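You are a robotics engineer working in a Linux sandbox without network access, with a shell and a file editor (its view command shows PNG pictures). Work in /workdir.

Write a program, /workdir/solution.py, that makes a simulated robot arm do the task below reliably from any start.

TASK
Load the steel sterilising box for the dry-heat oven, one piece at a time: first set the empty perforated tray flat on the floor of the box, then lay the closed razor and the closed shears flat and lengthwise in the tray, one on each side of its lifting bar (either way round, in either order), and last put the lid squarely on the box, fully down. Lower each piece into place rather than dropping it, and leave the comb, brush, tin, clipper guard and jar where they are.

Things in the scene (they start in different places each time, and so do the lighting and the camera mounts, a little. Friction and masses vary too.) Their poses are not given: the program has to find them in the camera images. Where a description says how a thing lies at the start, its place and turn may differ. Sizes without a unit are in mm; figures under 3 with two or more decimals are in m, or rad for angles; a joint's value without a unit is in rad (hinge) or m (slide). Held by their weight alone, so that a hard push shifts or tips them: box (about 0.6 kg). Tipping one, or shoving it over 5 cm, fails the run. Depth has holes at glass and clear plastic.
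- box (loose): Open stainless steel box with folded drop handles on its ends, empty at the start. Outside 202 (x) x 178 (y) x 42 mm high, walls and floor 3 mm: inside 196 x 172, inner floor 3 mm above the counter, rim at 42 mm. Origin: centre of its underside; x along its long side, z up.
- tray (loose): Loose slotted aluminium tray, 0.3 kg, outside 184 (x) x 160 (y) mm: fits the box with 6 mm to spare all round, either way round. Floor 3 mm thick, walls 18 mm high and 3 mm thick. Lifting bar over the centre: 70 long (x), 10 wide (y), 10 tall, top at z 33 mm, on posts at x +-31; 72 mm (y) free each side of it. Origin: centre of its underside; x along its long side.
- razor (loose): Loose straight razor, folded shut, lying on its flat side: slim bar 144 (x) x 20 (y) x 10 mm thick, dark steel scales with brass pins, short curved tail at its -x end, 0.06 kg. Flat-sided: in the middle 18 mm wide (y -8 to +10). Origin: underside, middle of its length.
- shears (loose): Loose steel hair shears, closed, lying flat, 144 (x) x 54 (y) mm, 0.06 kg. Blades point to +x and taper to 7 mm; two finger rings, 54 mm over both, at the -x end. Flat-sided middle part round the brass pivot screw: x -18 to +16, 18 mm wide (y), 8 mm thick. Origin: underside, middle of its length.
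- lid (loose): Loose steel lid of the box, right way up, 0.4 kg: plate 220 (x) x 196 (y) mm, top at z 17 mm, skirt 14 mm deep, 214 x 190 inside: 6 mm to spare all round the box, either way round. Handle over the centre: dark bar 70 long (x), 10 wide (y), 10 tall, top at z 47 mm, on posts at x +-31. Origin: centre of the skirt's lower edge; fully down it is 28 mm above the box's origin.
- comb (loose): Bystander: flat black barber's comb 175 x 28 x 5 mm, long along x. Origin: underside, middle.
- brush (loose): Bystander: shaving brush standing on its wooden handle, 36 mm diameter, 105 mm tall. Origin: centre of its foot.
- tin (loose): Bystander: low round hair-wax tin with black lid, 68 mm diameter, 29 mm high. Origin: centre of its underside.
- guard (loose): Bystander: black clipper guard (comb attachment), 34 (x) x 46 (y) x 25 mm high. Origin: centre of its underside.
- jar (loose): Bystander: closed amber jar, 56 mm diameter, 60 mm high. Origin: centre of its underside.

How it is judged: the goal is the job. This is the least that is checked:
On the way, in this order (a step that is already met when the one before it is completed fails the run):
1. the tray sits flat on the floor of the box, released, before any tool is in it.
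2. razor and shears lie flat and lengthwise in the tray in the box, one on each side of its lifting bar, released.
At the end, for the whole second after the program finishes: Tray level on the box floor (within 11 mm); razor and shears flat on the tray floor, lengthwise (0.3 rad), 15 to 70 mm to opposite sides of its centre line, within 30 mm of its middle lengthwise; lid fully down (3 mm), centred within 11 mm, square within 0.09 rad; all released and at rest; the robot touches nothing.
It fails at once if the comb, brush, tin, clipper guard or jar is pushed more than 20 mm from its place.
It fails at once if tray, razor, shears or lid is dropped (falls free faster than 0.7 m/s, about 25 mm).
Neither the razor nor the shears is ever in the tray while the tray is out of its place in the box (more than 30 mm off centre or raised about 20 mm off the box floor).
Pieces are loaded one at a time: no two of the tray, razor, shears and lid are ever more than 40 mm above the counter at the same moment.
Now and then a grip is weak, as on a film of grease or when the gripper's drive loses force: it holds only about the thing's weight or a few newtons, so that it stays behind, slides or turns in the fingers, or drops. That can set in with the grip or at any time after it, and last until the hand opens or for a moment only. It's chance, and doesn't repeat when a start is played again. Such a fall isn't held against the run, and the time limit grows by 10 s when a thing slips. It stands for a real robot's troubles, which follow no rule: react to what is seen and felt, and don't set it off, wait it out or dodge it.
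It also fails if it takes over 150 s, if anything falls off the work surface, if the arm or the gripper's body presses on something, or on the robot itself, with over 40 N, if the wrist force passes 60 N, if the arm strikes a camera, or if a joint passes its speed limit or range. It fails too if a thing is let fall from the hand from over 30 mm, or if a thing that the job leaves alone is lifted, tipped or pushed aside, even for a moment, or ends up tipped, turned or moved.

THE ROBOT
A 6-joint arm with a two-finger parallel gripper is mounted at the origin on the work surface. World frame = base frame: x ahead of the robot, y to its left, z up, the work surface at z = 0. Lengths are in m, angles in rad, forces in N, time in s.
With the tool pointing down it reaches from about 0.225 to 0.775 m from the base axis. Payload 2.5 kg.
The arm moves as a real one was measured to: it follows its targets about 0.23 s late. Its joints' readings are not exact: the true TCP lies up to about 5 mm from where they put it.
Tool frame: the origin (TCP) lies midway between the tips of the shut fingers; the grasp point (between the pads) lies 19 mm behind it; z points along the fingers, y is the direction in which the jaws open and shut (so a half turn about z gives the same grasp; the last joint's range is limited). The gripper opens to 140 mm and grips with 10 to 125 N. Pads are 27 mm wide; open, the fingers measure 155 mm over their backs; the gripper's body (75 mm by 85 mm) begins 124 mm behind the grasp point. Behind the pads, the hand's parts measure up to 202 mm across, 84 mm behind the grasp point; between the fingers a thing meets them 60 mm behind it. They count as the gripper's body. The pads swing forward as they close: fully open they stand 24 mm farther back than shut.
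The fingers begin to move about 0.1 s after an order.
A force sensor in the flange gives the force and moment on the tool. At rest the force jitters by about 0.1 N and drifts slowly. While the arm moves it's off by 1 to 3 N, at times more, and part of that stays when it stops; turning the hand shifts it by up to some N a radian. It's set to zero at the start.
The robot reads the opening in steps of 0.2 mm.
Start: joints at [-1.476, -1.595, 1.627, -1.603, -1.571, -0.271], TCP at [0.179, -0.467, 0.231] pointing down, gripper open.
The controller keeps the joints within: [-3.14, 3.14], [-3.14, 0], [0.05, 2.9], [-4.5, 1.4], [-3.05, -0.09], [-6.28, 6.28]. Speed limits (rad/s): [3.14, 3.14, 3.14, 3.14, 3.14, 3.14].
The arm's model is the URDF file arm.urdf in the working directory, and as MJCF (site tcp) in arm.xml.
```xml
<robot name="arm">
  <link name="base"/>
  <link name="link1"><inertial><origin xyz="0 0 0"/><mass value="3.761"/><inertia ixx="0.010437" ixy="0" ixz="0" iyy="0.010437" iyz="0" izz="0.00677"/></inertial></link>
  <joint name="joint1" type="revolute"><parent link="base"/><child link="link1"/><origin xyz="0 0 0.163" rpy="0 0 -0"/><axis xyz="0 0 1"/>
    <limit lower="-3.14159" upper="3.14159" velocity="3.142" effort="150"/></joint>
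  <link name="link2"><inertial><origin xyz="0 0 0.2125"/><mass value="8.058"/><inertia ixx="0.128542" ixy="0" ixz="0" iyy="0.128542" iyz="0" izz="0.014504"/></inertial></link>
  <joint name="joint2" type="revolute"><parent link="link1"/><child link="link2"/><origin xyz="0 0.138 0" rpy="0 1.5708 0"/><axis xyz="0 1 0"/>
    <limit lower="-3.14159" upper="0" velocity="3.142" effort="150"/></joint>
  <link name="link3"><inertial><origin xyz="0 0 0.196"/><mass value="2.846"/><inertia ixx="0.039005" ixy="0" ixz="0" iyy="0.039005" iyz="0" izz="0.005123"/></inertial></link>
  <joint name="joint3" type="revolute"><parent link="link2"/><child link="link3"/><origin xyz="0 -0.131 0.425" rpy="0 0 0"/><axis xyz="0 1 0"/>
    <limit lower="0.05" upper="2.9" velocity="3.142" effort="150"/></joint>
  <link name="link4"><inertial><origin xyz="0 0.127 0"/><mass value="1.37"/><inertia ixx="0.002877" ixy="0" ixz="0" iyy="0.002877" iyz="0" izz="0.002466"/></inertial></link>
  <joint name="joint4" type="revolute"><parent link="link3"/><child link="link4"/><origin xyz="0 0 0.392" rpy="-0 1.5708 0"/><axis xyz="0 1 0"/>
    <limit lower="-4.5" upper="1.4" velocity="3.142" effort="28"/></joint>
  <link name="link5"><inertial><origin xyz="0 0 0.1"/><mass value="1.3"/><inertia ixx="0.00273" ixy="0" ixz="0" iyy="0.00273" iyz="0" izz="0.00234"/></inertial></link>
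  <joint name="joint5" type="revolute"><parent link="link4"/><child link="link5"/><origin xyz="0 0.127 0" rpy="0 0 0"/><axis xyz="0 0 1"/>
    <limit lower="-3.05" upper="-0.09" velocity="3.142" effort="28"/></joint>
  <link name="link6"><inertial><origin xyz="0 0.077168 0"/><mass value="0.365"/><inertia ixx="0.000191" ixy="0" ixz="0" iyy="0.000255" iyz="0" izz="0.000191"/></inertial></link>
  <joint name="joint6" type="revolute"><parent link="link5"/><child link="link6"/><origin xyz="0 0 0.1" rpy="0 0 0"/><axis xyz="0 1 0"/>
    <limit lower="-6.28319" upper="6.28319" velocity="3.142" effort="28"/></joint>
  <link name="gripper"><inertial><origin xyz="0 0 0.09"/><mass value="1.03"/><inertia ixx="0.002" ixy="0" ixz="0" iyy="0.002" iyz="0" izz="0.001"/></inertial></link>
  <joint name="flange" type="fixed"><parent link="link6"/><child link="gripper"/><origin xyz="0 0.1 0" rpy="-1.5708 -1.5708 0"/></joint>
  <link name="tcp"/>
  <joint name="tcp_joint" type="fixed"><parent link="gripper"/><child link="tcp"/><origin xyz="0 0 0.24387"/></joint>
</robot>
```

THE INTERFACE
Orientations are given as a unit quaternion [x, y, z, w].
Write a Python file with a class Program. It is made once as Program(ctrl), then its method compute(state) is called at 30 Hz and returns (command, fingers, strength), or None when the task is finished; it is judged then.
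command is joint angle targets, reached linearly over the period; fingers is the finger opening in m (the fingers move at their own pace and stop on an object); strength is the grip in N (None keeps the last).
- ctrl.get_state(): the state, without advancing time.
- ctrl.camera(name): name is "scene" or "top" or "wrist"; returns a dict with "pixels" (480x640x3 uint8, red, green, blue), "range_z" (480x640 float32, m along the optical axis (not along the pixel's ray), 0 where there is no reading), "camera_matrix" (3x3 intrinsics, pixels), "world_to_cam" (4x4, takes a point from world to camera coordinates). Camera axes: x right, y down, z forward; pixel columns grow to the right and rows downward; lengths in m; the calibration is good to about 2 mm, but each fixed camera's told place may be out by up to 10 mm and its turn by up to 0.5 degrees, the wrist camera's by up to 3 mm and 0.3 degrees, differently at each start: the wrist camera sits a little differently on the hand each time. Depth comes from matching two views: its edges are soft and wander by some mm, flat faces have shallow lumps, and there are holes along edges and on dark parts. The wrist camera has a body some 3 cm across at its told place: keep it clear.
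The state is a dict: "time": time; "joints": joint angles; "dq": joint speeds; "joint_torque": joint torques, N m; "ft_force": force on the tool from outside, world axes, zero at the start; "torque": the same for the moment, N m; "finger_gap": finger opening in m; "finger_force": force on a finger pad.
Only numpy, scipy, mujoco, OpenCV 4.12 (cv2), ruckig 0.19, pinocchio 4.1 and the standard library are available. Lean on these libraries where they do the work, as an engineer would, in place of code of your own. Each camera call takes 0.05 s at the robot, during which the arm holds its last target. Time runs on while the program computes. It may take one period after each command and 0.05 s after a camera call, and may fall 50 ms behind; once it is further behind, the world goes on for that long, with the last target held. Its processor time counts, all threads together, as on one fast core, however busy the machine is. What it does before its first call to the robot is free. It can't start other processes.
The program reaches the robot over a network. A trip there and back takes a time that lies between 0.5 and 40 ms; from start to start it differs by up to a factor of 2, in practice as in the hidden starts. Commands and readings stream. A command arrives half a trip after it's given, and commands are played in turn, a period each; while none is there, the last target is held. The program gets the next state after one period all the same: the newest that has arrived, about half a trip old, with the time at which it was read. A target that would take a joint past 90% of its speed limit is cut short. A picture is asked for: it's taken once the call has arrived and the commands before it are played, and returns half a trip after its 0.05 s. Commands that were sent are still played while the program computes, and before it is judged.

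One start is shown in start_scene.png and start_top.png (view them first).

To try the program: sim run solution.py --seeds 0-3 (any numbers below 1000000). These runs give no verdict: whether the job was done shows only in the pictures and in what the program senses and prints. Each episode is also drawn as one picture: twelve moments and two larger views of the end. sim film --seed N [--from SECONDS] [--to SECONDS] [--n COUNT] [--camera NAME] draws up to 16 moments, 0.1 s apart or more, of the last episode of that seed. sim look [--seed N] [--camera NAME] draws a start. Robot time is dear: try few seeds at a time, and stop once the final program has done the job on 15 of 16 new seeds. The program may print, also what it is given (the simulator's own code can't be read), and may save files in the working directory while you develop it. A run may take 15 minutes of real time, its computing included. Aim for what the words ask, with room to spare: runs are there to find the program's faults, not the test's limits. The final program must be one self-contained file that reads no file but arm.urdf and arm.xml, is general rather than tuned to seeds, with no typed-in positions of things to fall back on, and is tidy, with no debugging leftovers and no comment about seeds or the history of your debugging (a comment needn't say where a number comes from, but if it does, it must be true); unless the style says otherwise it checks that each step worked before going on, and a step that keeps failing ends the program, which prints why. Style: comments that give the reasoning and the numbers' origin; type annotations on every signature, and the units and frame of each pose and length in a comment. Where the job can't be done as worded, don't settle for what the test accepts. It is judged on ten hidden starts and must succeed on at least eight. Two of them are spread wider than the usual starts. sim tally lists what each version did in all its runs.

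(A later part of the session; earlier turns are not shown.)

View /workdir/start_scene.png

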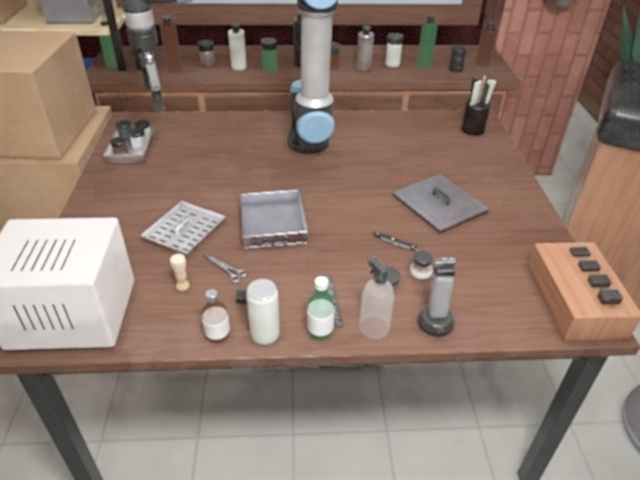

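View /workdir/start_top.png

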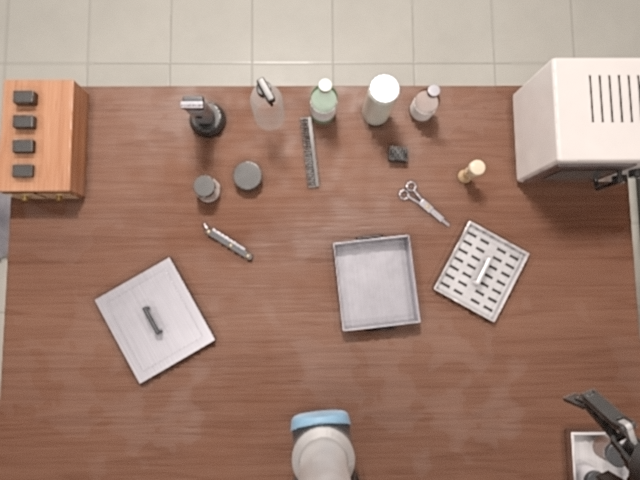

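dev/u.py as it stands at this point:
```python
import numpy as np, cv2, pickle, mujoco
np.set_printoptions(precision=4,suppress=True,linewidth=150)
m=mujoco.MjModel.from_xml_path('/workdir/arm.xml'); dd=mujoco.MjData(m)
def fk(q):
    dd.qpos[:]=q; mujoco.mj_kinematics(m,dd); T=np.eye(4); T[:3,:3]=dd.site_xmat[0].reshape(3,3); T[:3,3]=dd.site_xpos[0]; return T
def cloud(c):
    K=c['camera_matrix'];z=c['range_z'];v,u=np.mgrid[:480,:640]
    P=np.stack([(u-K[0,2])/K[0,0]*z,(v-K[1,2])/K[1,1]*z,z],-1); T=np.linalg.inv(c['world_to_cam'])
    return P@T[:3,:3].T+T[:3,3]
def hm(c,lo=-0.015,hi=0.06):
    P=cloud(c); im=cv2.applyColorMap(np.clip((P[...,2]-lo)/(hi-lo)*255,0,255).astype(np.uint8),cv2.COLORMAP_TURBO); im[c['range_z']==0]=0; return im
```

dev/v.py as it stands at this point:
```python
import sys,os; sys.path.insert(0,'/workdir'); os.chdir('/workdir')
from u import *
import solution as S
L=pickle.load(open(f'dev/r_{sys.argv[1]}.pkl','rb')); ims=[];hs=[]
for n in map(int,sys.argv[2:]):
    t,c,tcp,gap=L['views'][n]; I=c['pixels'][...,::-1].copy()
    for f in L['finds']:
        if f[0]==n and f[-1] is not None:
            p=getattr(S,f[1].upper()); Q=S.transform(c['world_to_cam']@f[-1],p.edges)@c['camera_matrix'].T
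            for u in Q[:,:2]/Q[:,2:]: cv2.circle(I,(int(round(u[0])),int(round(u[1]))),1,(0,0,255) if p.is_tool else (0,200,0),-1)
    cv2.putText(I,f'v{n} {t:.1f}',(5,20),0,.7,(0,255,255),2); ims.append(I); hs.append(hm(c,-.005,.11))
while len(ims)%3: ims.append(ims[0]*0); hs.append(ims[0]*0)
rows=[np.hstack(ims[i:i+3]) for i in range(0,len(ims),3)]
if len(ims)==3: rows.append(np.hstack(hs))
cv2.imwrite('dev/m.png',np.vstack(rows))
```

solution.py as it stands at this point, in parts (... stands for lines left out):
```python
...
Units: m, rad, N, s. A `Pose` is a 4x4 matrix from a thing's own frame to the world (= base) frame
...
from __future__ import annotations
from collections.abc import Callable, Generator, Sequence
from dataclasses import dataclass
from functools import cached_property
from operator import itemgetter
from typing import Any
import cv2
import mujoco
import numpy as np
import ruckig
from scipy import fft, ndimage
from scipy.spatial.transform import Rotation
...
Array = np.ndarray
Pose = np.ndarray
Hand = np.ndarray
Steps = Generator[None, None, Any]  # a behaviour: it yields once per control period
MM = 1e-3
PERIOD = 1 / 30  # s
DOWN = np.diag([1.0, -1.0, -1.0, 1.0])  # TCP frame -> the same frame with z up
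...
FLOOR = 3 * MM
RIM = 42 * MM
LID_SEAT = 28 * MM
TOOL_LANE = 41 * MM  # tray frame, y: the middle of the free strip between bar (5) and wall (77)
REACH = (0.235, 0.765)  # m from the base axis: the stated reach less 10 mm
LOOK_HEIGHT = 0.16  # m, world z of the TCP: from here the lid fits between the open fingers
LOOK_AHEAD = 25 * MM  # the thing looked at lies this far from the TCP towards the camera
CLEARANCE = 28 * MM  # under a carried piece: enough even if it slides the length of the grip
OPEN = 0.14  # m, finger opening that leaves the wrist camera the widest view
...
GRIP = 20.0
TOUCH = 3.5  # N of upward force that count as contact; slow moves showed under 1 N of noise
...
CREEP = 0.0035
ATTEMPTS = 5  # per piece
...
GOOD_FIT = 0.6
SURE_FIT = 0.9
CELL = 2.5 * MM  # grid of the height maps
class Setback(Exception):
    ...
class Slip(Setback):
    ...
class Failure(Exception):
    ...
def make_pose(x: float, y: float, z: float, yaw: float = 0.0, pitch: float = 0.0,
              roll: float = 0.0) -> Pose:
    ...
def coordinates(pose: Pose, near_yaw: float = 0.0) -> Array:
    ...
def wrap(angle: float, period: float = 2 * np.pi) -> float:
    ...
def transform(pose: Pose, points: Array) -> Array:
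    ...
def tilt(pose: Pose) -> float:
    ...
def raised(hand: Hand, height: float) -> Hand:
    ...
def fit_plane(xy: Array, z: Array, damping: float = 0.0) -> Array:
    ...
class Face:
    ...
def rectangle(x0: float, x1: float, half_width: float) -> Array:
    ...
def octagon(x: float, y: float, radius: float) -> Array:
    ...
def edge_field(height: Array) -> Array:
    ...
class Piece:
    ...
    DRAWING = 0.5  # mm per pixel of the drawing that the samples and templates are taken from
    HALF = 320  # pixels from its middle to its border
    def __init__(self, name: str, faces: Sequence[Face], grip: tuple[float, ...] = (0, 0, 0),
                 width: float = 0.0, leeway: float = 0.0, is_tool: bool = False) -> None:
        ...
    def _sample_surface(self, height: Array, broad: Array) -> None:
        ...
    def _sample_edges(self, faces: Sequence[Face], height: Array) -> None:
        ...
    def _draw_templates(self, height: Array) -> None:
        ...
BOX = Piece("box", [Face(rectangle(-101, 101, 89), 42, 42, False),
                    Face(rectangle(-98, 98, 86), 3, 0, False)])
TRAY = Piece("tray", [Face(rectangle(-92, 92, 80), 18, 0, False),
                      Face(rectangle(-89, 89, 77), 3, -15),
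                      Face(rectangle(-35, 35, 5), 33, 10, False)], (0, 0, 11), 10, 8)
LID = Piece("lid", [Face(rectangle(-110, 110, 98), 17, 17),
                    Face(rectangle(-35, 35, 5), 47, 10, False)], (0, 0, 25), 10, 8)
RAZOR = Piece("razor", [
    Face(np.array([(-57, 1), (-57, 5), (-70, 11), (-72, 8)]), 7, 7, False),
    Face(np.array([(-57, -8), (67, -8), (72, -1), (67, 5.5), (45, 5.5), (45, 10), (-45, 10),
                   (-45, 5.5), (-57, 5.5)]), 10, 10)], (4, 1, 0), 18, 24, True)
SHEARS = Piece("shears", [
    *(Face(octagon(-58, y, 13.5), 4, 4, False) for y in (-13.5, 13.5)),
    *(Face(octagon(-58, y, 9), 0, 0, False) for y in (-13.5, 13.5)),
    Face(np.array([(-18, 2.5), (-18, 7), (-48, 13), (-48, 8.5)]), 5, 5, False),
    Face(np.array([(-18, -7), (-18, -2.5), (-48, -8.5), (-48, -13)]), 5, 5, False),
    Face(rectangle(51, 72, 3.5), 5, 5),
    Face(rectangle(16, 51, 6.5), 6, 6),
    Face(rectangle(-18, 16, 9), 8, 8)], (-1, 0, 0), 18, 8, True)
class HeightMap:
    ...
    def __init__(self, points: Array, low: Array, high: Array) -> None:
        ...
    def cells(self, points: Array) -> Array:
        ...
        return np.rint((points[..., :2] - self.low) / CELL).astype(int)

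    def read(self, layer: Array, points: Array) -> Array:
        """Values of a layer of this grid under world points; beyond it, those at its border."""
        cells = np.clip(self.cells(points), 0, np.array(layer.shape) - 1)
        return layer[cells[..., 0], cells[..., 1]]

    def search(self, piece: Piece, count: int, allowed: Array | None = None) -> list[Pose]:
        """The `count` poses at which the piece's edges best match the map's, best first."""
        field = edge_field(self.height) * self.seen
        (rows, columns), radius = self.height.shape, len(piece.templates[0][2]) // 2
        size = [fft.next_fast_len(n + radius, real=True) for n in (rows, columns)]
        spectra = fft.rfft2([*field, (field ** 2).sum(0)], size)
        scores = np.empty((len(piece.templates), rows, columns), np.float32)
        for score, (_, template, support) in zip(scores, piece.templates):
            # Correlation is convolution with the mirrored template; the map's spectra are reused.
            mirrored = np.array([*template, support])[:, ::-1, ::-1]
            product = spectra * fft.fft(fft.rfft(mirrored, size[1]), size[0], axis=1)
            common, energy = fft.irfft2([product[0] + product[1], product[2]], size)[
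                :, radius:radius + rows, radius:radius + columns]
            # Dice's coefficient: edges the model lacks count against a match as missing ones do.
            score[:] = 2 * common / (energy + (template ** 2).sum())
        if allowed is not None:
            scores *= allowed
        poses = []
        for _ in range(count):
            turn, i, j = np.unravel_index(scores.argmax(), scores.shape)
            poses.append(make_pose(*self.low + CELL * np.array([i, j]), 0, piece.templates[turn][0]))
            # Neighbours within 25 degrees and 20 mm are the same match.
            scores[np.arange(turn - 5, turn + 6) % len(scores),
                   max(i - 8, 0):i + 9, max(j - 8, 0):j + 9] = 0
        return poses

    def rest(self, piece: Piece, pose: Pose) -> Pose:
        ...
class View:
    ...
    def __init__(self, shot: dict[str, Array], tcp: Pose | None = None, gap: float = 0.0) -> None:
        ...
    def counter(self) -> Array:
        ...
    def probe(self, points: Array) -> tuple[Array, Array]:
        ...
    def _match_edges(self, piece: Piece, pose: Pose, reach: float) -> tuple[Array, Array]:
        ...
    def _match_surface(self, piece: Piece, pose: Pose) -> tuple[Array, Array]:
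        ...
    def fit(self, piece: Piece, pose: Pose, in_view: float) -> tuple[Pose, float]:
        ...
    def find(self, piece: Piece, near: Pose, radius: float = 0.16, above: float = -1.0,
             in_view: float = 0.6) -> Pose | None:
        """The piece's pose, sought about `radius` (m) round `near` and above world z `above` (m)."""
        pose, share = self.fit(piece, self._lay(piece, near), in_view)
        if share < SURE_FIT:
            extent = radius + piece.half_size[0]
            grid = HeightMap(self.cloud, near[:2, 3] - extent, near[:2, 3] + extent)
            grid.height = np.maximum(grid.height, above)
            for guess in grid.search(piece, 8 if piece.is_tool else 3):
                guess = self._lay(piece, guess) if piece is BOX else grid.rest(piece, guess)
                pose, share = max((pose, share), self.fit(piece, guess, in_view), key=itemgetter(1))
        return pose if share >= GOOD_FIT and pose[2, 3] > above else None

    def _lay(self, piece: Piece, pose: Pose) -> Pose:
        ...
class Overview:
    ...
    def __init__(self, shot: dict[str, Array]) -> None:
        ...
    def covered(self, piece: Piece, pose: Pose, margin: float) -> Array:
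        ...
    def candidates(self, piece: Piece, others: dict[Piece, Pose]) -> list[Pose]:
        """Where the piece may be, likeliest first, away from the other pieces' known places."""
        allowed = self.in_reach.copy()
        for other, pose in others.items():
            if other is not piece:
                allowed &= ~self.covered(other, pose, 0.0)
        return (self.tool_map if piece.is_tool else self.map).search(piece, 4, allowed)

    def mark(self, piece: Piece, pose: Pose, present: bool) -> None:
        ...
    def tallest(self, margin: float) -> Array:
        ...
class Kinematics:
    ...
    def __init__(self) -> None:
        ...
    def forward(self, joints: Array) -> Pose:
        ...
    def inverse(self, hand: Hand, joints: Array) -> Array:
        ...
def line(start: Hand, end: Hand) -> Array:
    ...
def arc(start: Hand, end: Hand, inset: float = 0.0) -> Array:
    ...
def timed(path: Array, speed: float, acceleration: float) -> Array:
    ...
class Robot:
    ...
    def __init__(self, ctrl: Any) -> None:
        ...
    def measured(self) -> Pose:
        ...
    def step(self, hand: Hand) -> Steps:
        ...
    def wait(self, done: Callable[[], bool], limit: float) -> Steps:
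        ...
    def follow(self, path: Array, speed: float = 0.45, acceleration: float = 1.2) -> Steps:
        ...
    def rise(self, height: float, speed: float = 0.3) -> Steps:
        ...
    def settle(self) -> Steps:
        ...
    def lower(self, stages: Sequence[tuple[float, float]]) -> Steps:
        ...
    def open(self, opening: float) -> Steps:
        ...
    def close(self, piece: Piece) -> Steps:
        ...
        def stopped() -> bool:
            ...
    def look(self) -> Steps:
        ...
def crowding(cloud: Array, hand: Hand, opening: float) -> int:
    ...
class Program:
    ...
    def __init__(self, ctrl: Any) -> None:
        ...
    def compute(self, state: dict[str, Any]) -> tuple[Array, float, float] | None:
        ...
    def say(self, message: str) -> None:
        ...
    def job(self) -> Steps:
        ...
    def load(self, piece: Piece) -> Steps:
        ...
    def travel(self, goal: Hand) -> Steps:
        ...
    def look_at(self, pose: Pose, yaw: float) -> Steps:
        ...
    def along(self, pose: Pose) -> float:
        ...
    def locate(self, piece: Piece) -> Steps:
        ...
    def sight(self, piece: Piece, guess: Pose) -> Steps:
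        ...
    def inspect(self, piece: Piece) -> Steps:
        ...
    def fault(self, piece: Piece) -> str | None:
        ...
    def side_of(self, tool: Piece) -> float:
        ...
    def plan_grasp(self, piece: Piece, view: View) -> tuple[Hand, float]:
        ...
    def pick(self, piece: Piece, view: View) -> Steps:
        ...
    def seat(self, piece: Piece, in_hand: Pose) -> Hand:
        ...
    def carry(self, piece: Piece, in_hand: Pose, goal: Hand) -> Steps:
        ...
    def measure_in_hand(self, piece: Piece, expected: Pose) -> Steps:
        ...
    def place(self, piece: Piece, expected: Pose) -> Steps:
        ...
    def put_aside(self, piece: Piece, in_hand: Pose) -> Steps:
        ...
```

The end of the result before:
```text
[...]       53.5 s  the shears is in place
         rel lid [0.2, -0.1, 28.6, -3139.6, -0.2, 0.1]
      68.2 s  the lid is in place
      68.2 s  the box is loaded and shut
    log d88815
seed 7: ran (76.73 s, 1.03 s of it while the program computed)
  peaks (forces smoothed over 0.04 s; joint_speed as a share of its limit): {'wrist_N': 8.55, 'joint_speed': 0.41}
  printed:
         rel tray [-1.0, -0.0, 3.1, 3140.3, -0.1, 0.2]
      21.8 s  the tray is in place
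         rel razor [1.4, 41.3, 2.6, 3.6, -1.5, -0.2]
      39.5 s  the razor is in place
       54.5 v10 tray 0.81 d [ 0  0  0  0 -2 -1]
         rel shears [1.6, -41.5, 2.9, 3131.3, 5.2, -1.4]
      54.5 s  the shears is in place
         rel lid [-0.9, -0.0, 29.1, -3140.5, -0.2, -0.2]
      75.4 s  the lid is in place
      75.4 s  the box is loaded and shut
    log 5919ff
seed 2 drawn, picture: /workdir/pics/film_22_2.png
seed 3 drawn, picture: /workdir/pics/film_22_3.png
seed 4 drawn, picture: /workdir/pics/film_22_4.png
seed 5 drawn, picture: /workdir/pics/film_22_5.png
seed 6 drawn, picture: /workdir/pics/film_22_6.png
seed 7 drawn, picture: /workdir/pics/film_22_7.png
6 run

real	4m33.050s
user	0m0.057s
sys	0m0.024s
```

```bash
cd /workdir/dev; cat > f.py <<'E'
from u import *
import sys
L=pickle.load(open(f'r_{sys.argv[1]}.pkl','rb'))
for st,h,o in L['st'][::int(sys.argv[4])]:
    if float(sys.argv[2])<st['time']<float(sys.argv[3]): print(round(st['time'],2),np.round(fk(st['joints'])[:3,3]*1e3,1),np.round(st['ft_force'],1),np.round(st['torque'],2),round(st['finger_gap']*1e3,1),round(st['finger_force'],1))
E
python f.py baf946 9 13.5 4; echo; python f.py 710a44 10 16 5
cat > drop.py <<'E'
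import sys,os; sys.path.insert(0,'/workdir'); os.chdir('/workdir')
from u import *
import solution as S
from scipy.spatial.transform import Rotation as R
def b(x0,x1,y0,y1,z0,z1): return f'<geom type="box" pos="{(x0+x1)/2e3} {(y0+y1)/2e3} {(z0+z1)/2e3}" size="{(x1-x0)/2e3} {(y1-y0)/2e3} {(z1-z0)/2e3}"/>'
def cap(a,c,r,z): return f'<geom type="capsule" fromto="{a[0]/1e3} {a[1]/1e3} {z/1e3} {c[0]/1e3} {c[1]/1e3} {z/1e3}" size="{r/1e3}"/>'
def walls(x,y,z0,z1): return b(-x,x,y-3,y,z0,z1)+b(-x,x,-y,3-y,z0,z1)+b(x-3,x,-y,y,z0,z1)+b(-x,3-x,-y,y,z0,z1)
def bar(z0,t): return b(-35,35,-5,5,t-10,t)+b(27,35,-4,4,z0,t-10)+b(-35,-27,-4,4,z0,t-10)
G=dict(box=b(-101,101,-89,89,0,3)+walls(101,89,3,42)+b(101,107,-30,30,18,24)+b(-107,-101,-30,30,18,24),tray=b(-92,92,-80,80,0,3)+walls(92,80,3,18)+bar(3,33),lid=b(-110,110,-98,98,14,17)+walls(110,98,0,14)+bar(17,47),
 razor=b(-57,70,-8,5.5,0,10)+b(-45,45,5.5,10,1,9)+cap((-57,3),(-70,9),2,5),
 shears=b(-18,16,-9,9,0,8)+b(16,51,-6.5,6.5,0,6)+b(51,72,-3.5,3.5,0,5)+''.join(cap((-18,4.5*s),(-48,10.5*s),2.3,2.5)+''.join(cap(p,q,2.1,2.3) for p,q in zip(S.octagon(-58,13.5*s,11.4),np.roll(S.octagon(-58,13.5*s,11.4),1,0))) for s in(1,-1)))
dens=dict(box=2900,tray=2300,lid=2300,razor=2800,shears=5000)
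M=mujoco.MjModel.from_xml_string('<mujoco><option timestep="0.001" cone="elliptic"/><default><geom friction="0.5" solref="0.005 1"/></default><worldbody><geom type="plane" size="3 3 .1"/>'+''.join(f'<body name="{n}"><freejoint/>{g.replace("<geom ",f"<geom density={chr(34)}{dens[n]}{chr(34)} ")}</body>' for n,g in G.items())+'</worldbody></mujoco>'); D=mujoco.MjData(M)
names=list(G)
def put(n,T): i=names.index(n)*7; D.qpos[i:i+3]=T[:3,3]; D.qpos[i+3:i+7]=R.from_matrix(T[:3,:3]).as_quat(scalar_first=True)
def get(n): T=np.eye(4); T[:3,3]=D.body(n).xpos; T[:3,:3]=D.body(n).xmat.reshape(3,3); return T
L=pickle.load(open('dev/r_4f7d40.pkl','rb')); _,c0,tcp0,_=L['views'][1]; CAM=np.linalg.inv(tcp0)@np.linalg.inv(c0['world_to_cam']); K=c0['camera_matrix']
fing=(c0['range_z']<.25)&(c0['range_z']>0); fing=cv2.morphologyEx(fing.astype('u1'),cv2.MORPH_CLOSE,np.ones((9,9)))>0
v,u=np.mgrid[:480,:640]; rays=np.dstack([u,v,u*0+1])@np.linalg.inv(K).T
def render(hand,rng):
    tcp=S.make_pose(*hand)@S.DOWN; T=tcp@CAM; vec=(rays@T[:3,:3].T).ravel().copy(); n=480*640; gid=np.zeros(n,'i4'); dist=np.zeros(n)
    mujoco.mj_multiRay(M,D,T[:3,3].copy(),vec,None,1,-1,gid,dist,None,n,5.)
    z=cv2.GaussianBlur(dist.reshape(480,640).astype('f4'),(0,0),1.4); w=[cv2.resize(rng.normal(0,.8,(24,32)).astype('f4'),(640,480),interpolation=cv2.INTER_CUBIC) for _ in 'uv']
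    z=cv2.remap(z,(u+w[0]).astype('f4'),(v+w[1]).astype('f4'),cv2.INTER_LINEAR,borderMode=cv2.BORDER_REPLICATE)+rng.normal(0,.0006,z.shape).astype('f4'); z[fing]=c0['range_z'][fing]
    c=dict(range_z=z,camera_matrix=K,world_to_cam=np.linalg.inv(T)); return c,S.View(c,tcp,.14)
def case(name,seed):
    rng=np.random.default_rng(seed); mujoco.mj_resetData(M,D); B=S.make_pose(.5,0,0); P=getattr(S,name.upper())
    for i,n in enumerate(names): put(n,S.make_pose(-1,i*.4,0))
    put('box',B)
    if name!='tray': put('tray',B@S.make_pose(0,0,.003))
    if name=='shears': put('razor',B@S.make_pose(0,-.041,.006))
    d=rng.uniform(0,.13 if P.is_tool else .18); a=rng.uniform(0,6.28); e=np.array([np.cos(a),np.sin(a)]); xy=np.array([.5,.041*P.is_tool])+d*e
    T=S.make_pose(*xy,.066,rng.normal(0,.03+d*1.5)+np.pi*rng.integers(2),rng.normal(0,.1)); put(name,T); D.qvel[names.index(name)*6:][:2]=-e*min(.28,np.sqrt(1.2*d))
    mujoco.mj_step(M,D,1500); mujoco.mj_forward(M,D); return rng,P,T,get(name),get('box')
if __name__=='__main__':
  name=sys.argv[1]; ims=[]; ok=0; N=int(sys.argv[2])
  for seed in range(N):
    rng,P,T,true,box=case(name,seed); p=S.Program.__new__(S.Program); p.box_yaw=0; p.poses={S.BOX:box,S.TRAY:get('tray'),S.RAZOR:get('razor'),S.SHEARS:get('shears')}
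    guess=T; pose=None
    for k in range(2):
        yaw=p.along(guess); c,view=render(np.r_[guess[:2,3]-.025*np.array([np.cos(yaw),np.sin(yaw)]),.16,yaw,0,0],rng); pose=view.find(P,guess,**eval(os.environ.get('KW','{}')))
        if pose is None or np.linalg.norm(pose[:2,3]-guess[:2,3])<.05: break
        guess=pose
    tc=S.coordinates(true); msg=f'{seed} true {np.round((tc-[.5,0,0,0,0,0])*1e3).astype(int)} boxmove {np.linalg.norm(box[:2,3]-[.5,0])*1e3:.0f} sh@true {view.fit(P,true,.6)[1]:.2f}'; good=False
    if pose is None: msg+=' NOTFOUND'
    else:
        p.poses[P]=pose; err=np.linalg.norm(pose[:3,3]-true[:3,3]); ang=np.arccos(min(1,abs(pose[:3,0]@true[:3,0]))); f=p.fault(P); msg+=f' sh {view.fit(P,pose,.6)[1]:.2f} err {err*1e3:.1f} {ang:.2f} {f}'
        good=err<.006 and ang<.1
        if f:
            try: h,o=p.plan_grasp(P,view)[:2]; cr=S.crowding(view.cloud,h,o); msg+=f' crowd {cr} open {o:.3f}'; good&=cr<30
            except Exception as ex: msg+=str(ex); good=False
    ok+=good
    if not good:
        print(msg); I=hm(c,-.005,.07)
        if pose is not None:
            Q=S.transform(c['world_to_cam']@pose,P.edges)@K.T
            for q in Q[:,:2]/Q[:,2:]: cv2.circle(I,(int(q[0]),int(q[1])),1,(255,255,255),-1)
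        I=I[:400,110:510].copy(); cv2.putText(I,str(seed),(5,25),0,.8,(255,255,255),2); ims.append(I)
  print(name,ok,'of',N)
  ims=ims[:20]
  while len(ims)%5 or not ims: ims.append(np.zeros((400,400,3),'u1'))
  cv2.imwrite(f'dev/d_{name}.png',np.vstack([np.hstack(ims[i:i+5]) for i in range(0,len(ims),5)]))
E
export OMP_NUM_THREADS=1; for n in tray lid razor shears; do python drop.py $n 40 > o_$n.txt 2>&1 & done; wait; cat o_*.txt
```

```text
9.07 [ 461.9 -328.2  160. ] [ 0.5 -0.1 -0.5] [-0.02  0.01  0.  ] 140.0 0.0
9.21 [ 460.8 -329.5  160. ] [ 0.1 -0.7 -0.1] [-0.02 -0.   -0.  ] 140.0 0.0
9.41 [ 460.4 -330.   160. ] [ 0.3 -0.1 -0.6] [-0.   -0.01 -0.01] 140.0 0.0
9.54 [ 460.4 -330.2  159.7] [ 0.2 -0.4 -0.5] [ 0.   -0.02  0.01] 121.8 0.0
9.68 [ 461.  -332.1  155. ] [ 0.1 -0.8  0.6] [ 0.05 -0.01 -0.  ] 88.5 0.0
9.81 [ 462.4 -337.5  141. ] [ 0.2 -0.4  0. ] [ 0.02 -0.01  0.  ] 55.2 0.0
9.94 [ 463.9 -343.9  123.4] [ 0.4 -1.2 -0.1] [-0.04 -0.02  0.  ] 32.0 0.0
10.07 [ 464.8 -347.9  112.3] [ 0.8 -0.1 -0.8] [-0.04 -0.02  0.  ] 32.0 0.0
10.21 [ 465.2 -349.5  106.7] [ 0.3 -0.7  0.1] [-0.01 -0.01  0.  ] 32.0 0.0
10.34 [ 465.5 -350.3   98.3] [-0.1 -0.9  0.1] [-0.01 -0.   -0.  ] 32.0 0.0
10.47 [ 465.6 -350.5   83.7] [-0.1 -0.9 -0.4] [-0.   -0.01  0.01] 32.0 0.0
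10.61 [ 465.6 -350.6   66.2] [ 0.4 -1.3 -0.5] [-0.01 -0.02  0.  ] 32.0 0.0
10.74 [ 465.5 -350.5   50.1] [ 0.6 -0.2 -1.3] [-0.01 -0.01  0.01] 32.0 0.0
10.88 [ 465.4 -350.3   41. ] [ 0.4 -0.8 -0.7] [-0.01 -0.01  0.  ] 32.0 0.0
11.01 [ 465.4 -350.3   37.4] [ 0.7 -0.3 -0.5] [-0.   -0.01  0.  ] 32.0 0.0
11.14 [ 465.4 -350.3   36.2] [ 0.6 -0.7 -0.6] [-0.   -0.01  0.  ] 32.0 0.0
11.28 [ 465.4 -350.3   35.8] [ 0.2 -0.6 -0.2] [ 0.01 -0.02  0.01] 32.0 0.0
11.41 [ 465.4 -350.4   35.6] [ 0.4 -0.5 -0.1] [-0.01 -0.01  0.  ] 32.0 0.0
11.54 [ 465.4 -350.4   34.5] [ 0.1 -0.8  0.1] [-0.   -0.01  0.01] 32.0 0.0
11.68 [ 465.4 -350.4   31.3] [ 0.1 -1.  -0.1] [-0.01 -0.01  0.01] 32.0 0.0
11.81 [ 465.4 -350.4   26.9] [-0.3 -0.4 -0.8] [-0.   -0.01  0.01] 32.0 0.0
11.94 [ 465.4 -350.4   22. ] [ 0.3 -0.1 -0.2] [-0.   -0.02  0.01] 32.0 0.0
12.07 [ 465.3 -350.3   18.2] [ 0.4 -1.  -0.6] [ 0.   -0.01  0.01] 32.0 0.0
12.21 [ 465.4 -350.3   16.5] [ 0.  -0.3  0. ] [-0.01 -0.    0.01] 32.0 0.0
12.34 [ 465.4 -350.3   15.9] [ 0.2 -0.9 -0.2] [-0.01 -0.01  0.  ] 32.0 0.0
12.47 [ 465.5 -350.4   15.8] [ 0.9 -0.7 -1.4] [-0.08 -0.33  0.01] 8.8 22.2
12.61 [ 465.5 -350.4   15.8] [0.2 0.3 2. ] [ 0.25 -0.02 -0.  ] 8.8 22.7
12.74 [ 465.5 -350.4   15.8] [0.  0.1 2.2] [ 0.23 -0.05  0.  ] 8.8 22.7
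12.88 [ 465.4 -350.3   16. ] [ 0.5 -0.6 -2.7] [-0.05 -0.14  0.01] 8.8 22.2
13.01 [ 465.3 -350.1   19.5] [ 0.8 -0.4 -2.7] [ 0.01 -0.18 -0.  ] 8.8 20.4
13.14 [ 465.3 -350.2   29.1] [ 0.3 -0.3 -2.8] [-0.   -0.01  0.01] 8.6 19.4
13.28 [ 465.5 -350.4   42.5] [ 0.  -2.  -0.6] [-0.03 -0.05  0.  ] 0.2 0.0
13.41 [ 465.6 -350.6   55.7] [ 0.3 -1.1  0.2] [-0.   -0.01  0.01] 9.9 0.0

10.02 [574.6 366.8  28.4] [ 9.8  2.8 -0. ] [ 0.11 -0.31  0.12] 32.0 0.0
10.18 [574.5 366.8  22.5] [9.9 3.4 0.4] [ 0.12 -0.31  0.11] 32.0 0.0
10.35 [574.5 366.7  17.5] [10.1  3.2 -0.4] [ 0.11 -0.31  0.12] 32.0 0.0
10.52 [574.5 366.7  15.5] [9.6 3.1 0.1] [ 0.1  -0.31  0.11] 32.0 0.0
10.68 [574.5 366.7  15. ] [9.7 3.1 0.4] [ 0.11 -0.32  0.12] 22.1 0.0
10.85 [574.6 366.8  15.1] [9.2 3.5 1.7] [ 0.08 -0.19  0.14] 8.8 23.3
11.02 [574.6 366.8  15.1] [9.4 3.1 1.9] [ 0.06 -0.15  0.13] 8.8 23.3
11.18 [574.3 366.7  15.5] [ 9.9  2.8 -2.9] [ 0.11 -0.31  0.13] 8.8 22.9
11.35 [574.2 366.6  22.9] [ 9.3  2.8 -3.7] [ 0.11 -0.24  0.13] 8.8 20.3
11.52 [574.4 366.7  38.3] [10.2  3.4 -3.6] [ 0.11 -0.32  0.11] 8.8 20.3
11.68 [574.5 366.8  56.5] [10.1  3.  -2.6] [ 0.12 -0.32  0.11] 8.8 20.3
11.85 [574.6 366.8  71.7] [ 9.8  2.7 -1.6] [ 0.11 -0.33  0.13] 8.8 20.3
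12.02 [574.5 366.5  78.3] [10.2  3.1 -2.1] [ 0.15 -0.34  0.11] 8.8 20.3
12.18 [572.6 362.6  80.1] [10.5  4.  -2.1] [ 0.25 -0.38  0.12] 8.8 20.3
12.35 [566.4 348.   80.6] [11.1  4.  -1.8] [ 0.26 -0.37  0.12] 8.8 20.3
12.52 [555.1 319.7  81. ] [10.2  3.1 -2.5] [ 0.22 -0.35  0.12] 8.8 20.3
12.68 [540.7 281.4  81.3] [11.6  3.5 -2.6] [ 0.14 -0.33  0.12] 8.8 20.3
12.85 [526.5 239.4  81.4] [ 9.4  2.7 -2.5] [ 0.1  -0.28  0.12] 8.8 20.3
13.02 [514.7 195.9  81.4] [ 9.7  3.2 -1.6] [ 0.1  -0.27  0.12] 8.8 20.3
13.18 [506.4 151.9  81.2] [10.5  1.8 -2.9] [ 0.06 -0.27  0.11] 8.8 20.3
13.35 [501.5 107.6  81.1] [ 7.4  2.  -1.6] [ 0.06 -0.28  0.1 ] 8.8 20.3
13.52 [498.5  63.3  80.9] [ 9.8  0.6 -1.8] [ 0.03 -0.3   0.1 ] 8.8 20.3
13.68 [495.3  19.   80.9] [ 8.   1.6 -2.3] [ 0.01 -0.3   0.09] 8.8 20.3
13.85 [489.7 -25.1  80.8] [ 9.1 -0.7 -2.5] [-0.01 -0.32  0.09] 8.8 20.3
14.02 [480.7 -68.7  80.8] [ 7.6 -0.4 -1.2] [-0.03 -0.3   0.09] 8.8 20.3
14.18 [ 468.5 -111.4   80.8] [ 8.3 -1.1 -1.9] [-0.02 -0.28  0.09] 8.8 20.3
14.35 [ 454.6 -153.4   80.8] [ 6.8 -1.2 -2.6] [-0.03 -0.23  0.08] 8.8 20.3
14.52 [ 441.6 -195.7   80.8] [ 6.8 -2.4 -1.2] [-0.03 -0.17  0.06] 8.8 20.3
14.68 [ 432.9 -239.    81. ] [ 5.8 -1.1 -3. ] [-0.05 -0.16  0.05] 8.8 20.3
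14.85 [ 430.1 -283.3   81.2] [ 6.  -3.  -2.4] [-0.05 -0.13  0.06] 8.8 20.3
15.02 [ 432.8 -328.1   81.4] [ 5.6 -2.4 -3. ] [-0.09 -0.15  0.05] 8.8 20.3
15.18 [ 438.3 -369.    81.4] [ 4.9 -3.1 -3.8] [-0.18 -0.18  0.06] 8.8 20.3
15.35 [ 443.3 -398.8   81.1] [ 5.6 -4.1 -2.7] [-0.22 -0.18  0.04] 8.8 20.3
15.52 [ 446.2 -414.2   80.8] [ 4.9 -3.  -2.7] [-0.19 -0.18  0.04] 8.8 20.3
15.68 [ 447.1 -419.2   80.7] [ 5.  -2.5 -2.1] [-0.11 -0.15  0.05] 8.8 20.3
15.85 [ 447.4 -420.5   80.7] [ 4.9 -2.1 -2. ] [-0.07 -0.15  0.05] 8.8 20.3
lid 40 of 40
0 true [ -6 100   0  33   0   0] boxmove 0 sh@true 0.92 NOTFOUND
1 true [   39    29    24 -3111   254     1] boxmove 0 sh@true 0.90 sh 0.90 err 0.4 0.00 does not lie lengthwise beside the lifting bar crowd 104 open 0.029
5 true [  26  -30   12 3106   90    1] boxmove 0 sh@true 0.95 sh 0.95 err 0.6 0.00 does not lie lengthwise beside the lifting bar crowd 31 open 0.029
6 true [ -29   58   14 2902 -127 -107] boxmove 0 sh@true 0.94 sh 0.93 err 0.5 0.00 does not lie lengthwise beside the lifting bar crowd 32 open 0.034
8 true [  19   35   14 3018    2 1571] boxmove 0 sh@true 0.00 NOTFOUND
14 true [-43 114   0  70   0   0] boxmove 0 sh@true 0.96 sh 0.96 err 0.2 0.01 does not lie lengthwise beside the lifting bar crowd 38 open 0.029
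15 true [   20   -42    23  -221  -118 -3116] boxmove 0 sh@true 0.00 sh 0.76 err 17.3 0.00 does not lie lengthwise beside the lifting bar crowd 0 open 0.040
17 true [  40  107    0 3075    0    0] boxmove 0 sh@true 0.96 sh 0.96 err 0.7 0.00 does not lie lengthwise beside the lifting bar crowd 601 open 0.040
18 true [   -5    28    16   -23     0 -3141] boxmove 0 sh@true 0.00 sh 0.76 err 16.5 0.00 None
19 true [  20   24   14 3108    6 1571] boxmove 0 sh@true 0.00 NOTFOUND
26 true [  17   59   14   40    0 1571] boxmove 0 sh@true 0.00 NOTFOUND
27 true [  -23   101     0 -3129     0     0] boxmove 0 sh@true 0.93 NOTFOUND
28 true [  67  -18   30 3101  357  -14] boxmove 0 sh@true 0.88 NOTFOUND
33 true [ -31   32   25   69  158 1571] boxmove 0 sh@true 0.03 NOTFOUND
35 true [ -14   41   14   67    0 1571] boxmove 0 sh@true 0.03 NOTFOUND
37 true [ -37  -14   23 3044 -295   29] boxmove 0 sh@true 0.95 NOTFOUND
razor 24 of 40
0 true [  -6  119    8 -198    0 3142] boxmove 0 sh@true 0.00 sh 0.72 err 7.8 0.05 does not lie lengthwise beside the lifting bar crowd 1 open 0.034
1 true [   40    29    26 -3116   275     7] boxmove 0 sh@true 0.94 sh 0.94 err 0.4 0.00 does not lie lengthwise beside the lifting bar crowd 43 open 0.029
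5 true [  25  -26   16 2986   73   -9] boxmove 0 sh@true 0.95 sh 0.95 err 0.2 0.00 does not lie lengthwise beside the lifting bar crowd 160 open 0.029
6 true [ -30   71   28 2968 -217 -387] boxmove 0 sh@true 0.93 sh 0.66 err 1.3 0.00 does not lie lengthwise beside the lifting bar crowd 78 open 0.040
9 true [ -19  121   12 2841  132  887] boxmove 0 sh@true 0.81 NOTFOUND
14 true [-47 109   0 -88   0   0] boxmove 0 sh@true 0.98 sh 0.98 err 0.2 0.00 does not lie lengthwise beside the lifting bar crowd 380 open 0.029
15 true [   24   -44    24   -83   -25 -3141] boxmove 0 sh@true 0.00 sh 0.82 err 7.9 0.04 lies on the razor's side of the lifting bar crowd 0 open 0.040
16 true [  -52    64    39 -2964  -189 -1013] boxmove 0 sh@true 0.41 NOTFOUND
17 true [   43   111     0 -3008     0     0] boxmove 0 sh@true 0.99 sh 1.00 err 0.5 0.00 does not lie lengthwise beside the lifting bar crowd 257 open 0.029
18 true [    0    37    14  -189     0 -3142] boxmove 0 sh@true 0.00 sh 0.76 err 7.9 0.05 does not lie lengthwise beside the lifting bar crowd 21 open 0.040
19 true [   22    29    14 -3128   106     1] boxmove 0 sh@true 0.99 sh 0.98 err 0.5 0.00 is not fully down crowd 61 open 0.029
22 true [   5   68   20 -167  148 1034] boxmove 0 sh@true 0.70 NOTFOUND
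23 true [  -45   -13    38 -3098  -113  -796] boxmove 0 sh@true 0.59 NOTFOUND
26 true [ 14  73  18 -20 136 923] boxmove 0 sh@true 0.74 NOTFOUND
27 true [  -24   108     0 -2994     0     0] boxmove 0 sh@true 0.98 sh 0.98 err 0.2 0.00 does not lie lengthwise beside the lifting bar crowd 464 open 0.029
28 true [  68  -17   31 3032  349  -37] boxmove 0 sh@true 0.79 NOTFOUND
33 true [-36  27  25 117 263  31] boxmove 0 sh@true 0.86 sh 0.87 err 0.2 0.00 does not lie lengthwise beside the lifting bar crowd 88 open 0.029
38 true [   9   75   20  -91  158 1151] boxmove 0 sh@true 0.41 NOTFOUND
shears 22 of 40
29 true [   3    0    3 3134    0    0] boxmove 0 sh@true 0.99 NOTFOUND
34 true [  0   2   3 -29   0   0] boxmove 0 sh@true 0.99 sh 0.70 err 11.1 0.00 is not square with the box crowd 0 open 0.032
tray 38 of 40
```

```bash
cd /workdir; python - <<'E'
s=open('solution.py').read()
def rep(a,b):
    global s
    assert s.count(a)==1,a
    s=s.replace(a,b)
rep('''    def search(self, piece: Piece, count: int, allowed: Array | None = None) -> list[Pose]:
        """The `count` poses at which the piece's edges best match the map's, best first."""''','''    def search(self, piece: Piece, count: int, apart: float,
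               allowed: Array | None = None) -> list[Pose]:
        """The `count` level poses at which the piece's edges best match the map's, best first.

        Poses that differ by less than `apart` (m), at the middle and the ends, count as one.
        """''')
rep('''        poses = []
        for _''','''        cells, turns = round(apart / CELL), round(apart / piece.half_size[0] / np.radians(5))
        poses = []
        for _''')
rep('''            # Neighbours within 25 degrees and 20 mm are the same match.
            scores[np.arange(turn - 5, turn + 6) % len(scores),
                   max(i - 8, 0):i + 9, max(j - 8, 0):j + 9] = 0''','''            scores[np.arange(turn - turns, turn + turns + 1) % len(scores),
                   max(i - cells, 0):i + cells + 1, max(j - cells, 0):j + cells + 1] = 0''')
rep('''            for guess in grid.search(piece, 8 if piece.is_tool else 3):
''','''            # The walls of box and tray match a slim tool fairly well, so many guesses are tried.
            for guess in grid.search(piece, 60, 15 * MM) if piece.is_tool else grid.search(piece, 8, 8 * MM):
''')
rep('''key=itemgetter(1))
''','''key=itemgetter(1))
                if share >= SURE_FIT:
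                    break
''')
rep("search(piece, 4, allowed)","search(piece, 4, 0.05, allowed)")
open('solution.py','w').write(s)
s=open('dev/drop.py').read()
rep("a=rng.uniform(0,6.28);","a=rng.uniform(0,6.28); LANE=P.is_tool and os.environ.get('LANE'); a=np.pi if LANE else a; d=max(0,rng.uniform(-.06,.18)) if LANE else d;")
rep(".066,rng.normal(0,.03+d*1.5)",".055 if LANE else .066,rng.normal(0,.03+d*(.3 if LANE else 1.5))")
rep("rng.normal(0,.1))","rng.normal(0,.2 if LANE else .1))")
open('dev/drop.py','w').write(s)
E
cd dev; export OMP_NUM_THREADS=1; for n in tray razor shears; do python drop.py $n 40 > o_$n.txt 2>&1 & done; wait; cat o_tray.txt o_razor.txt o_shears.txt | grep -e NOTF -e ' of 40'; for n in razor shears; do LANE=1 python drop.py $n 60 > o_$n.txt 2>&1 & done; wait; cat o_razor.txt o_shears.txt
```

```text
29 true [   3    0    3 3134    0    0] boxmove 0 sh@true 0.99 NOTFOUND
tray 38 of 40
0 true [ -6 100   0  33   0   0] boxmove 0 sh@true 0.92 NOTFOUND
8 true [  19   35   14 3018    2 1571] boxmove 0 sh@true 0.00 NOTFOUND
19 true [  20   24   14 3108    6 1571] boxmove 0 sh@true 0.00 NOTFOUND
26 true [  17   59   14   40    0 1571] boxmove 0 sh@true 0.00 NOTFOUND
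27 true [  -23   101     0 -3129     0     0] boxmove 0 sh@true 0.93 NOTFOUND
33 true [ -31   32   25   69  158 1571] boxmove 0 sh@true 0.03 NOTFOUND
35 true [ -14   41   14   67    0 1571] boxmove 0 sh@true 0.03 NOTFOUND
razor 25 of 40
9 true [ -19  121   12 2841  132  887] boxmove 0 sh@true 0.81 NOTFOUND
16 true [  -52    64    39 -2964  -189 -1013] boxmove 0 sh@true 0.41 NOTFOUND
22 true [   5   68   20 -167  148 1034] boxmove 0 sh@true 0.70 NOTFOUND
23 true [  -45   -13    38 -3098  -113  -796] boxmove 0 sh@true 0.59 NOTFOUND
26 true [ 14  73  18 -20 136 923] boxmove 0 sh@true 0.74 NOTFOUND
28 true [  68  -17   31 3032  349  -37] boxmove 0 sh@true 0.79 NOTFOUND
38 true [   9   75   20  -91  158 1151] boxmove 0 sh@true 0.41 NOTFOUND
shears 22 of 40
47 true [ -33   42   25 -213  165 1571] boxmove 0 sh@true 0.02 NOTFOUND
razor 59 of 60
shears 60 of 60
```

```bash
cd /workdir/dev; cat > g.py <<'E'
from drop import *
for seed in (29,34):
    rng,P,T,true,box=case('tray',seed); print(S.coordinates(T)); yaw=S.wrap(S.coordinates(T)[3],np.pi)
    c,view=render(np.r_[T[:2,3]-.025*np.array([np.cos(yaw),np.sin(yaw)]),.16,yaw,0,0],rng)
    g=S.HeightMap(view.cloud,T[:2,3]-.25,T[:2,3]+.25)
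    for q in g.search(P,8,.008): r=g.rest(P,q); f=view.fit(P,r,.6); print(S.coordinates(r),S.coordinates(f[0]),f[1])
E
python g.py
```

```text
[ 0.491  -0.0003  0.066   3.1344  0.0063  0.    ]
[ 0.521  -0.0003  0.0039  1.5708  0.0001 -0.0005] [0.5223 0.0006 0.0029 1.575  0.0007 0.0008] 0.2829493087557604
[ 0.4785 -0.0003  0.0039  1.5708  0.0006  0.0008] [0.4788 0.0004 0.003  1.5682 0.0008 0.0017] 0.3969278033794163
[ 0.491  -0.0003  0.0039  1.5708  0.0011 -0.0007] [ 0.4911  0.0004  0.0029  1.5671  0.0013 -0.0002] 0.3744239631336405
[ 0.601  -0.0003  0.0009  1.5708 -0.0006  0.0548] [ 0.5988  0.0011 -0.0006  1.5774  0.0008  0.0699] 0.3625703472753299
[ 0.6785 -0.0003 -0.0022  1.5708 -0.0018  0.0017] [ 0.6725 -0.0011 -0.0028  1.5689 -0.0001 -0.0035] 0.19642857142857142
[ 0.6785  0.0097 -0.0022  1.5708 -0.0035  0.0027] [ 0.6726  0.0097 -0.0025  1.5683  0.0013 -0.0093] 0.18928571428571428
[ 0.6785 -0.0103 -0.0023  1.5708 -0.0065  0.0035] [ 0.6723 -0.0104 -0.0032  1.569  -0.0014  0.004 ] 0.19285714285714287
[ 0.6785  0.0197 -0.0023  1.5708 -0.0018  0.0033] [ 0.6725  0.0197 -0.0027  1.5691  0.0001 -0.003 ] 0.17857142857142858
[ 0.5005 -0.0005  0.066   0.08    0.0644  0.    ]
[ 0.478  -0.0005  0.0039  1.5708  0.0003 -0.0001] [ 0.4763  0.0006  0.003   1.5614 -0.0012  0.0017] 0.3553091397849462
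[ 0.5205 -0.0005  0.0039  1.5708 -0.0003 -0.0005] [0.5219 0.0007 0.0029 1.5675 0.0003 0.0018] 0.3511904761904762
[ 0.4905  0.0045  0.0039  0.     -0.0006  0.0006] [ 0.4889  0.0021  0.003  -0.0266  0.      0.001 ] 0.6995391705069125
[ 0.6005 -0.0005  0.0006  1.5708  0.0018  0.0604] [ 0.5987 -0.0004 -0.0004  1.5543  0.0015  0.0654] 0.31096437346437344
[ 0.4005 -0.0005  0.001   1.5708 -0.0005 -0.0542] [ 0.4013  0.0005  0.0002  1.5751 -0.0001 -0.0568] 0.26848729227761486
[ 0.678  -0.0005 -0.0028  1.5708  0.002   0.0137] [ 0.6789  0.0077 -0.0034  1.6934 -0.0008  0.0085] 0.06401515151515151
[ 0.4855  0.167  -0.0021  0.     -0.0015 -0.0003] [ 0.4869  0.1601 -0.0029 -0.0251  0.0006  0.0002] 0.17830543470245555
[ 0.5105  0.167  -0.0021  0.     -0.0013 -0.0001] [ 0.512   0.1595 -0.003  -0.0242  0.0005 -0.0007] 0.20294393986846226
```

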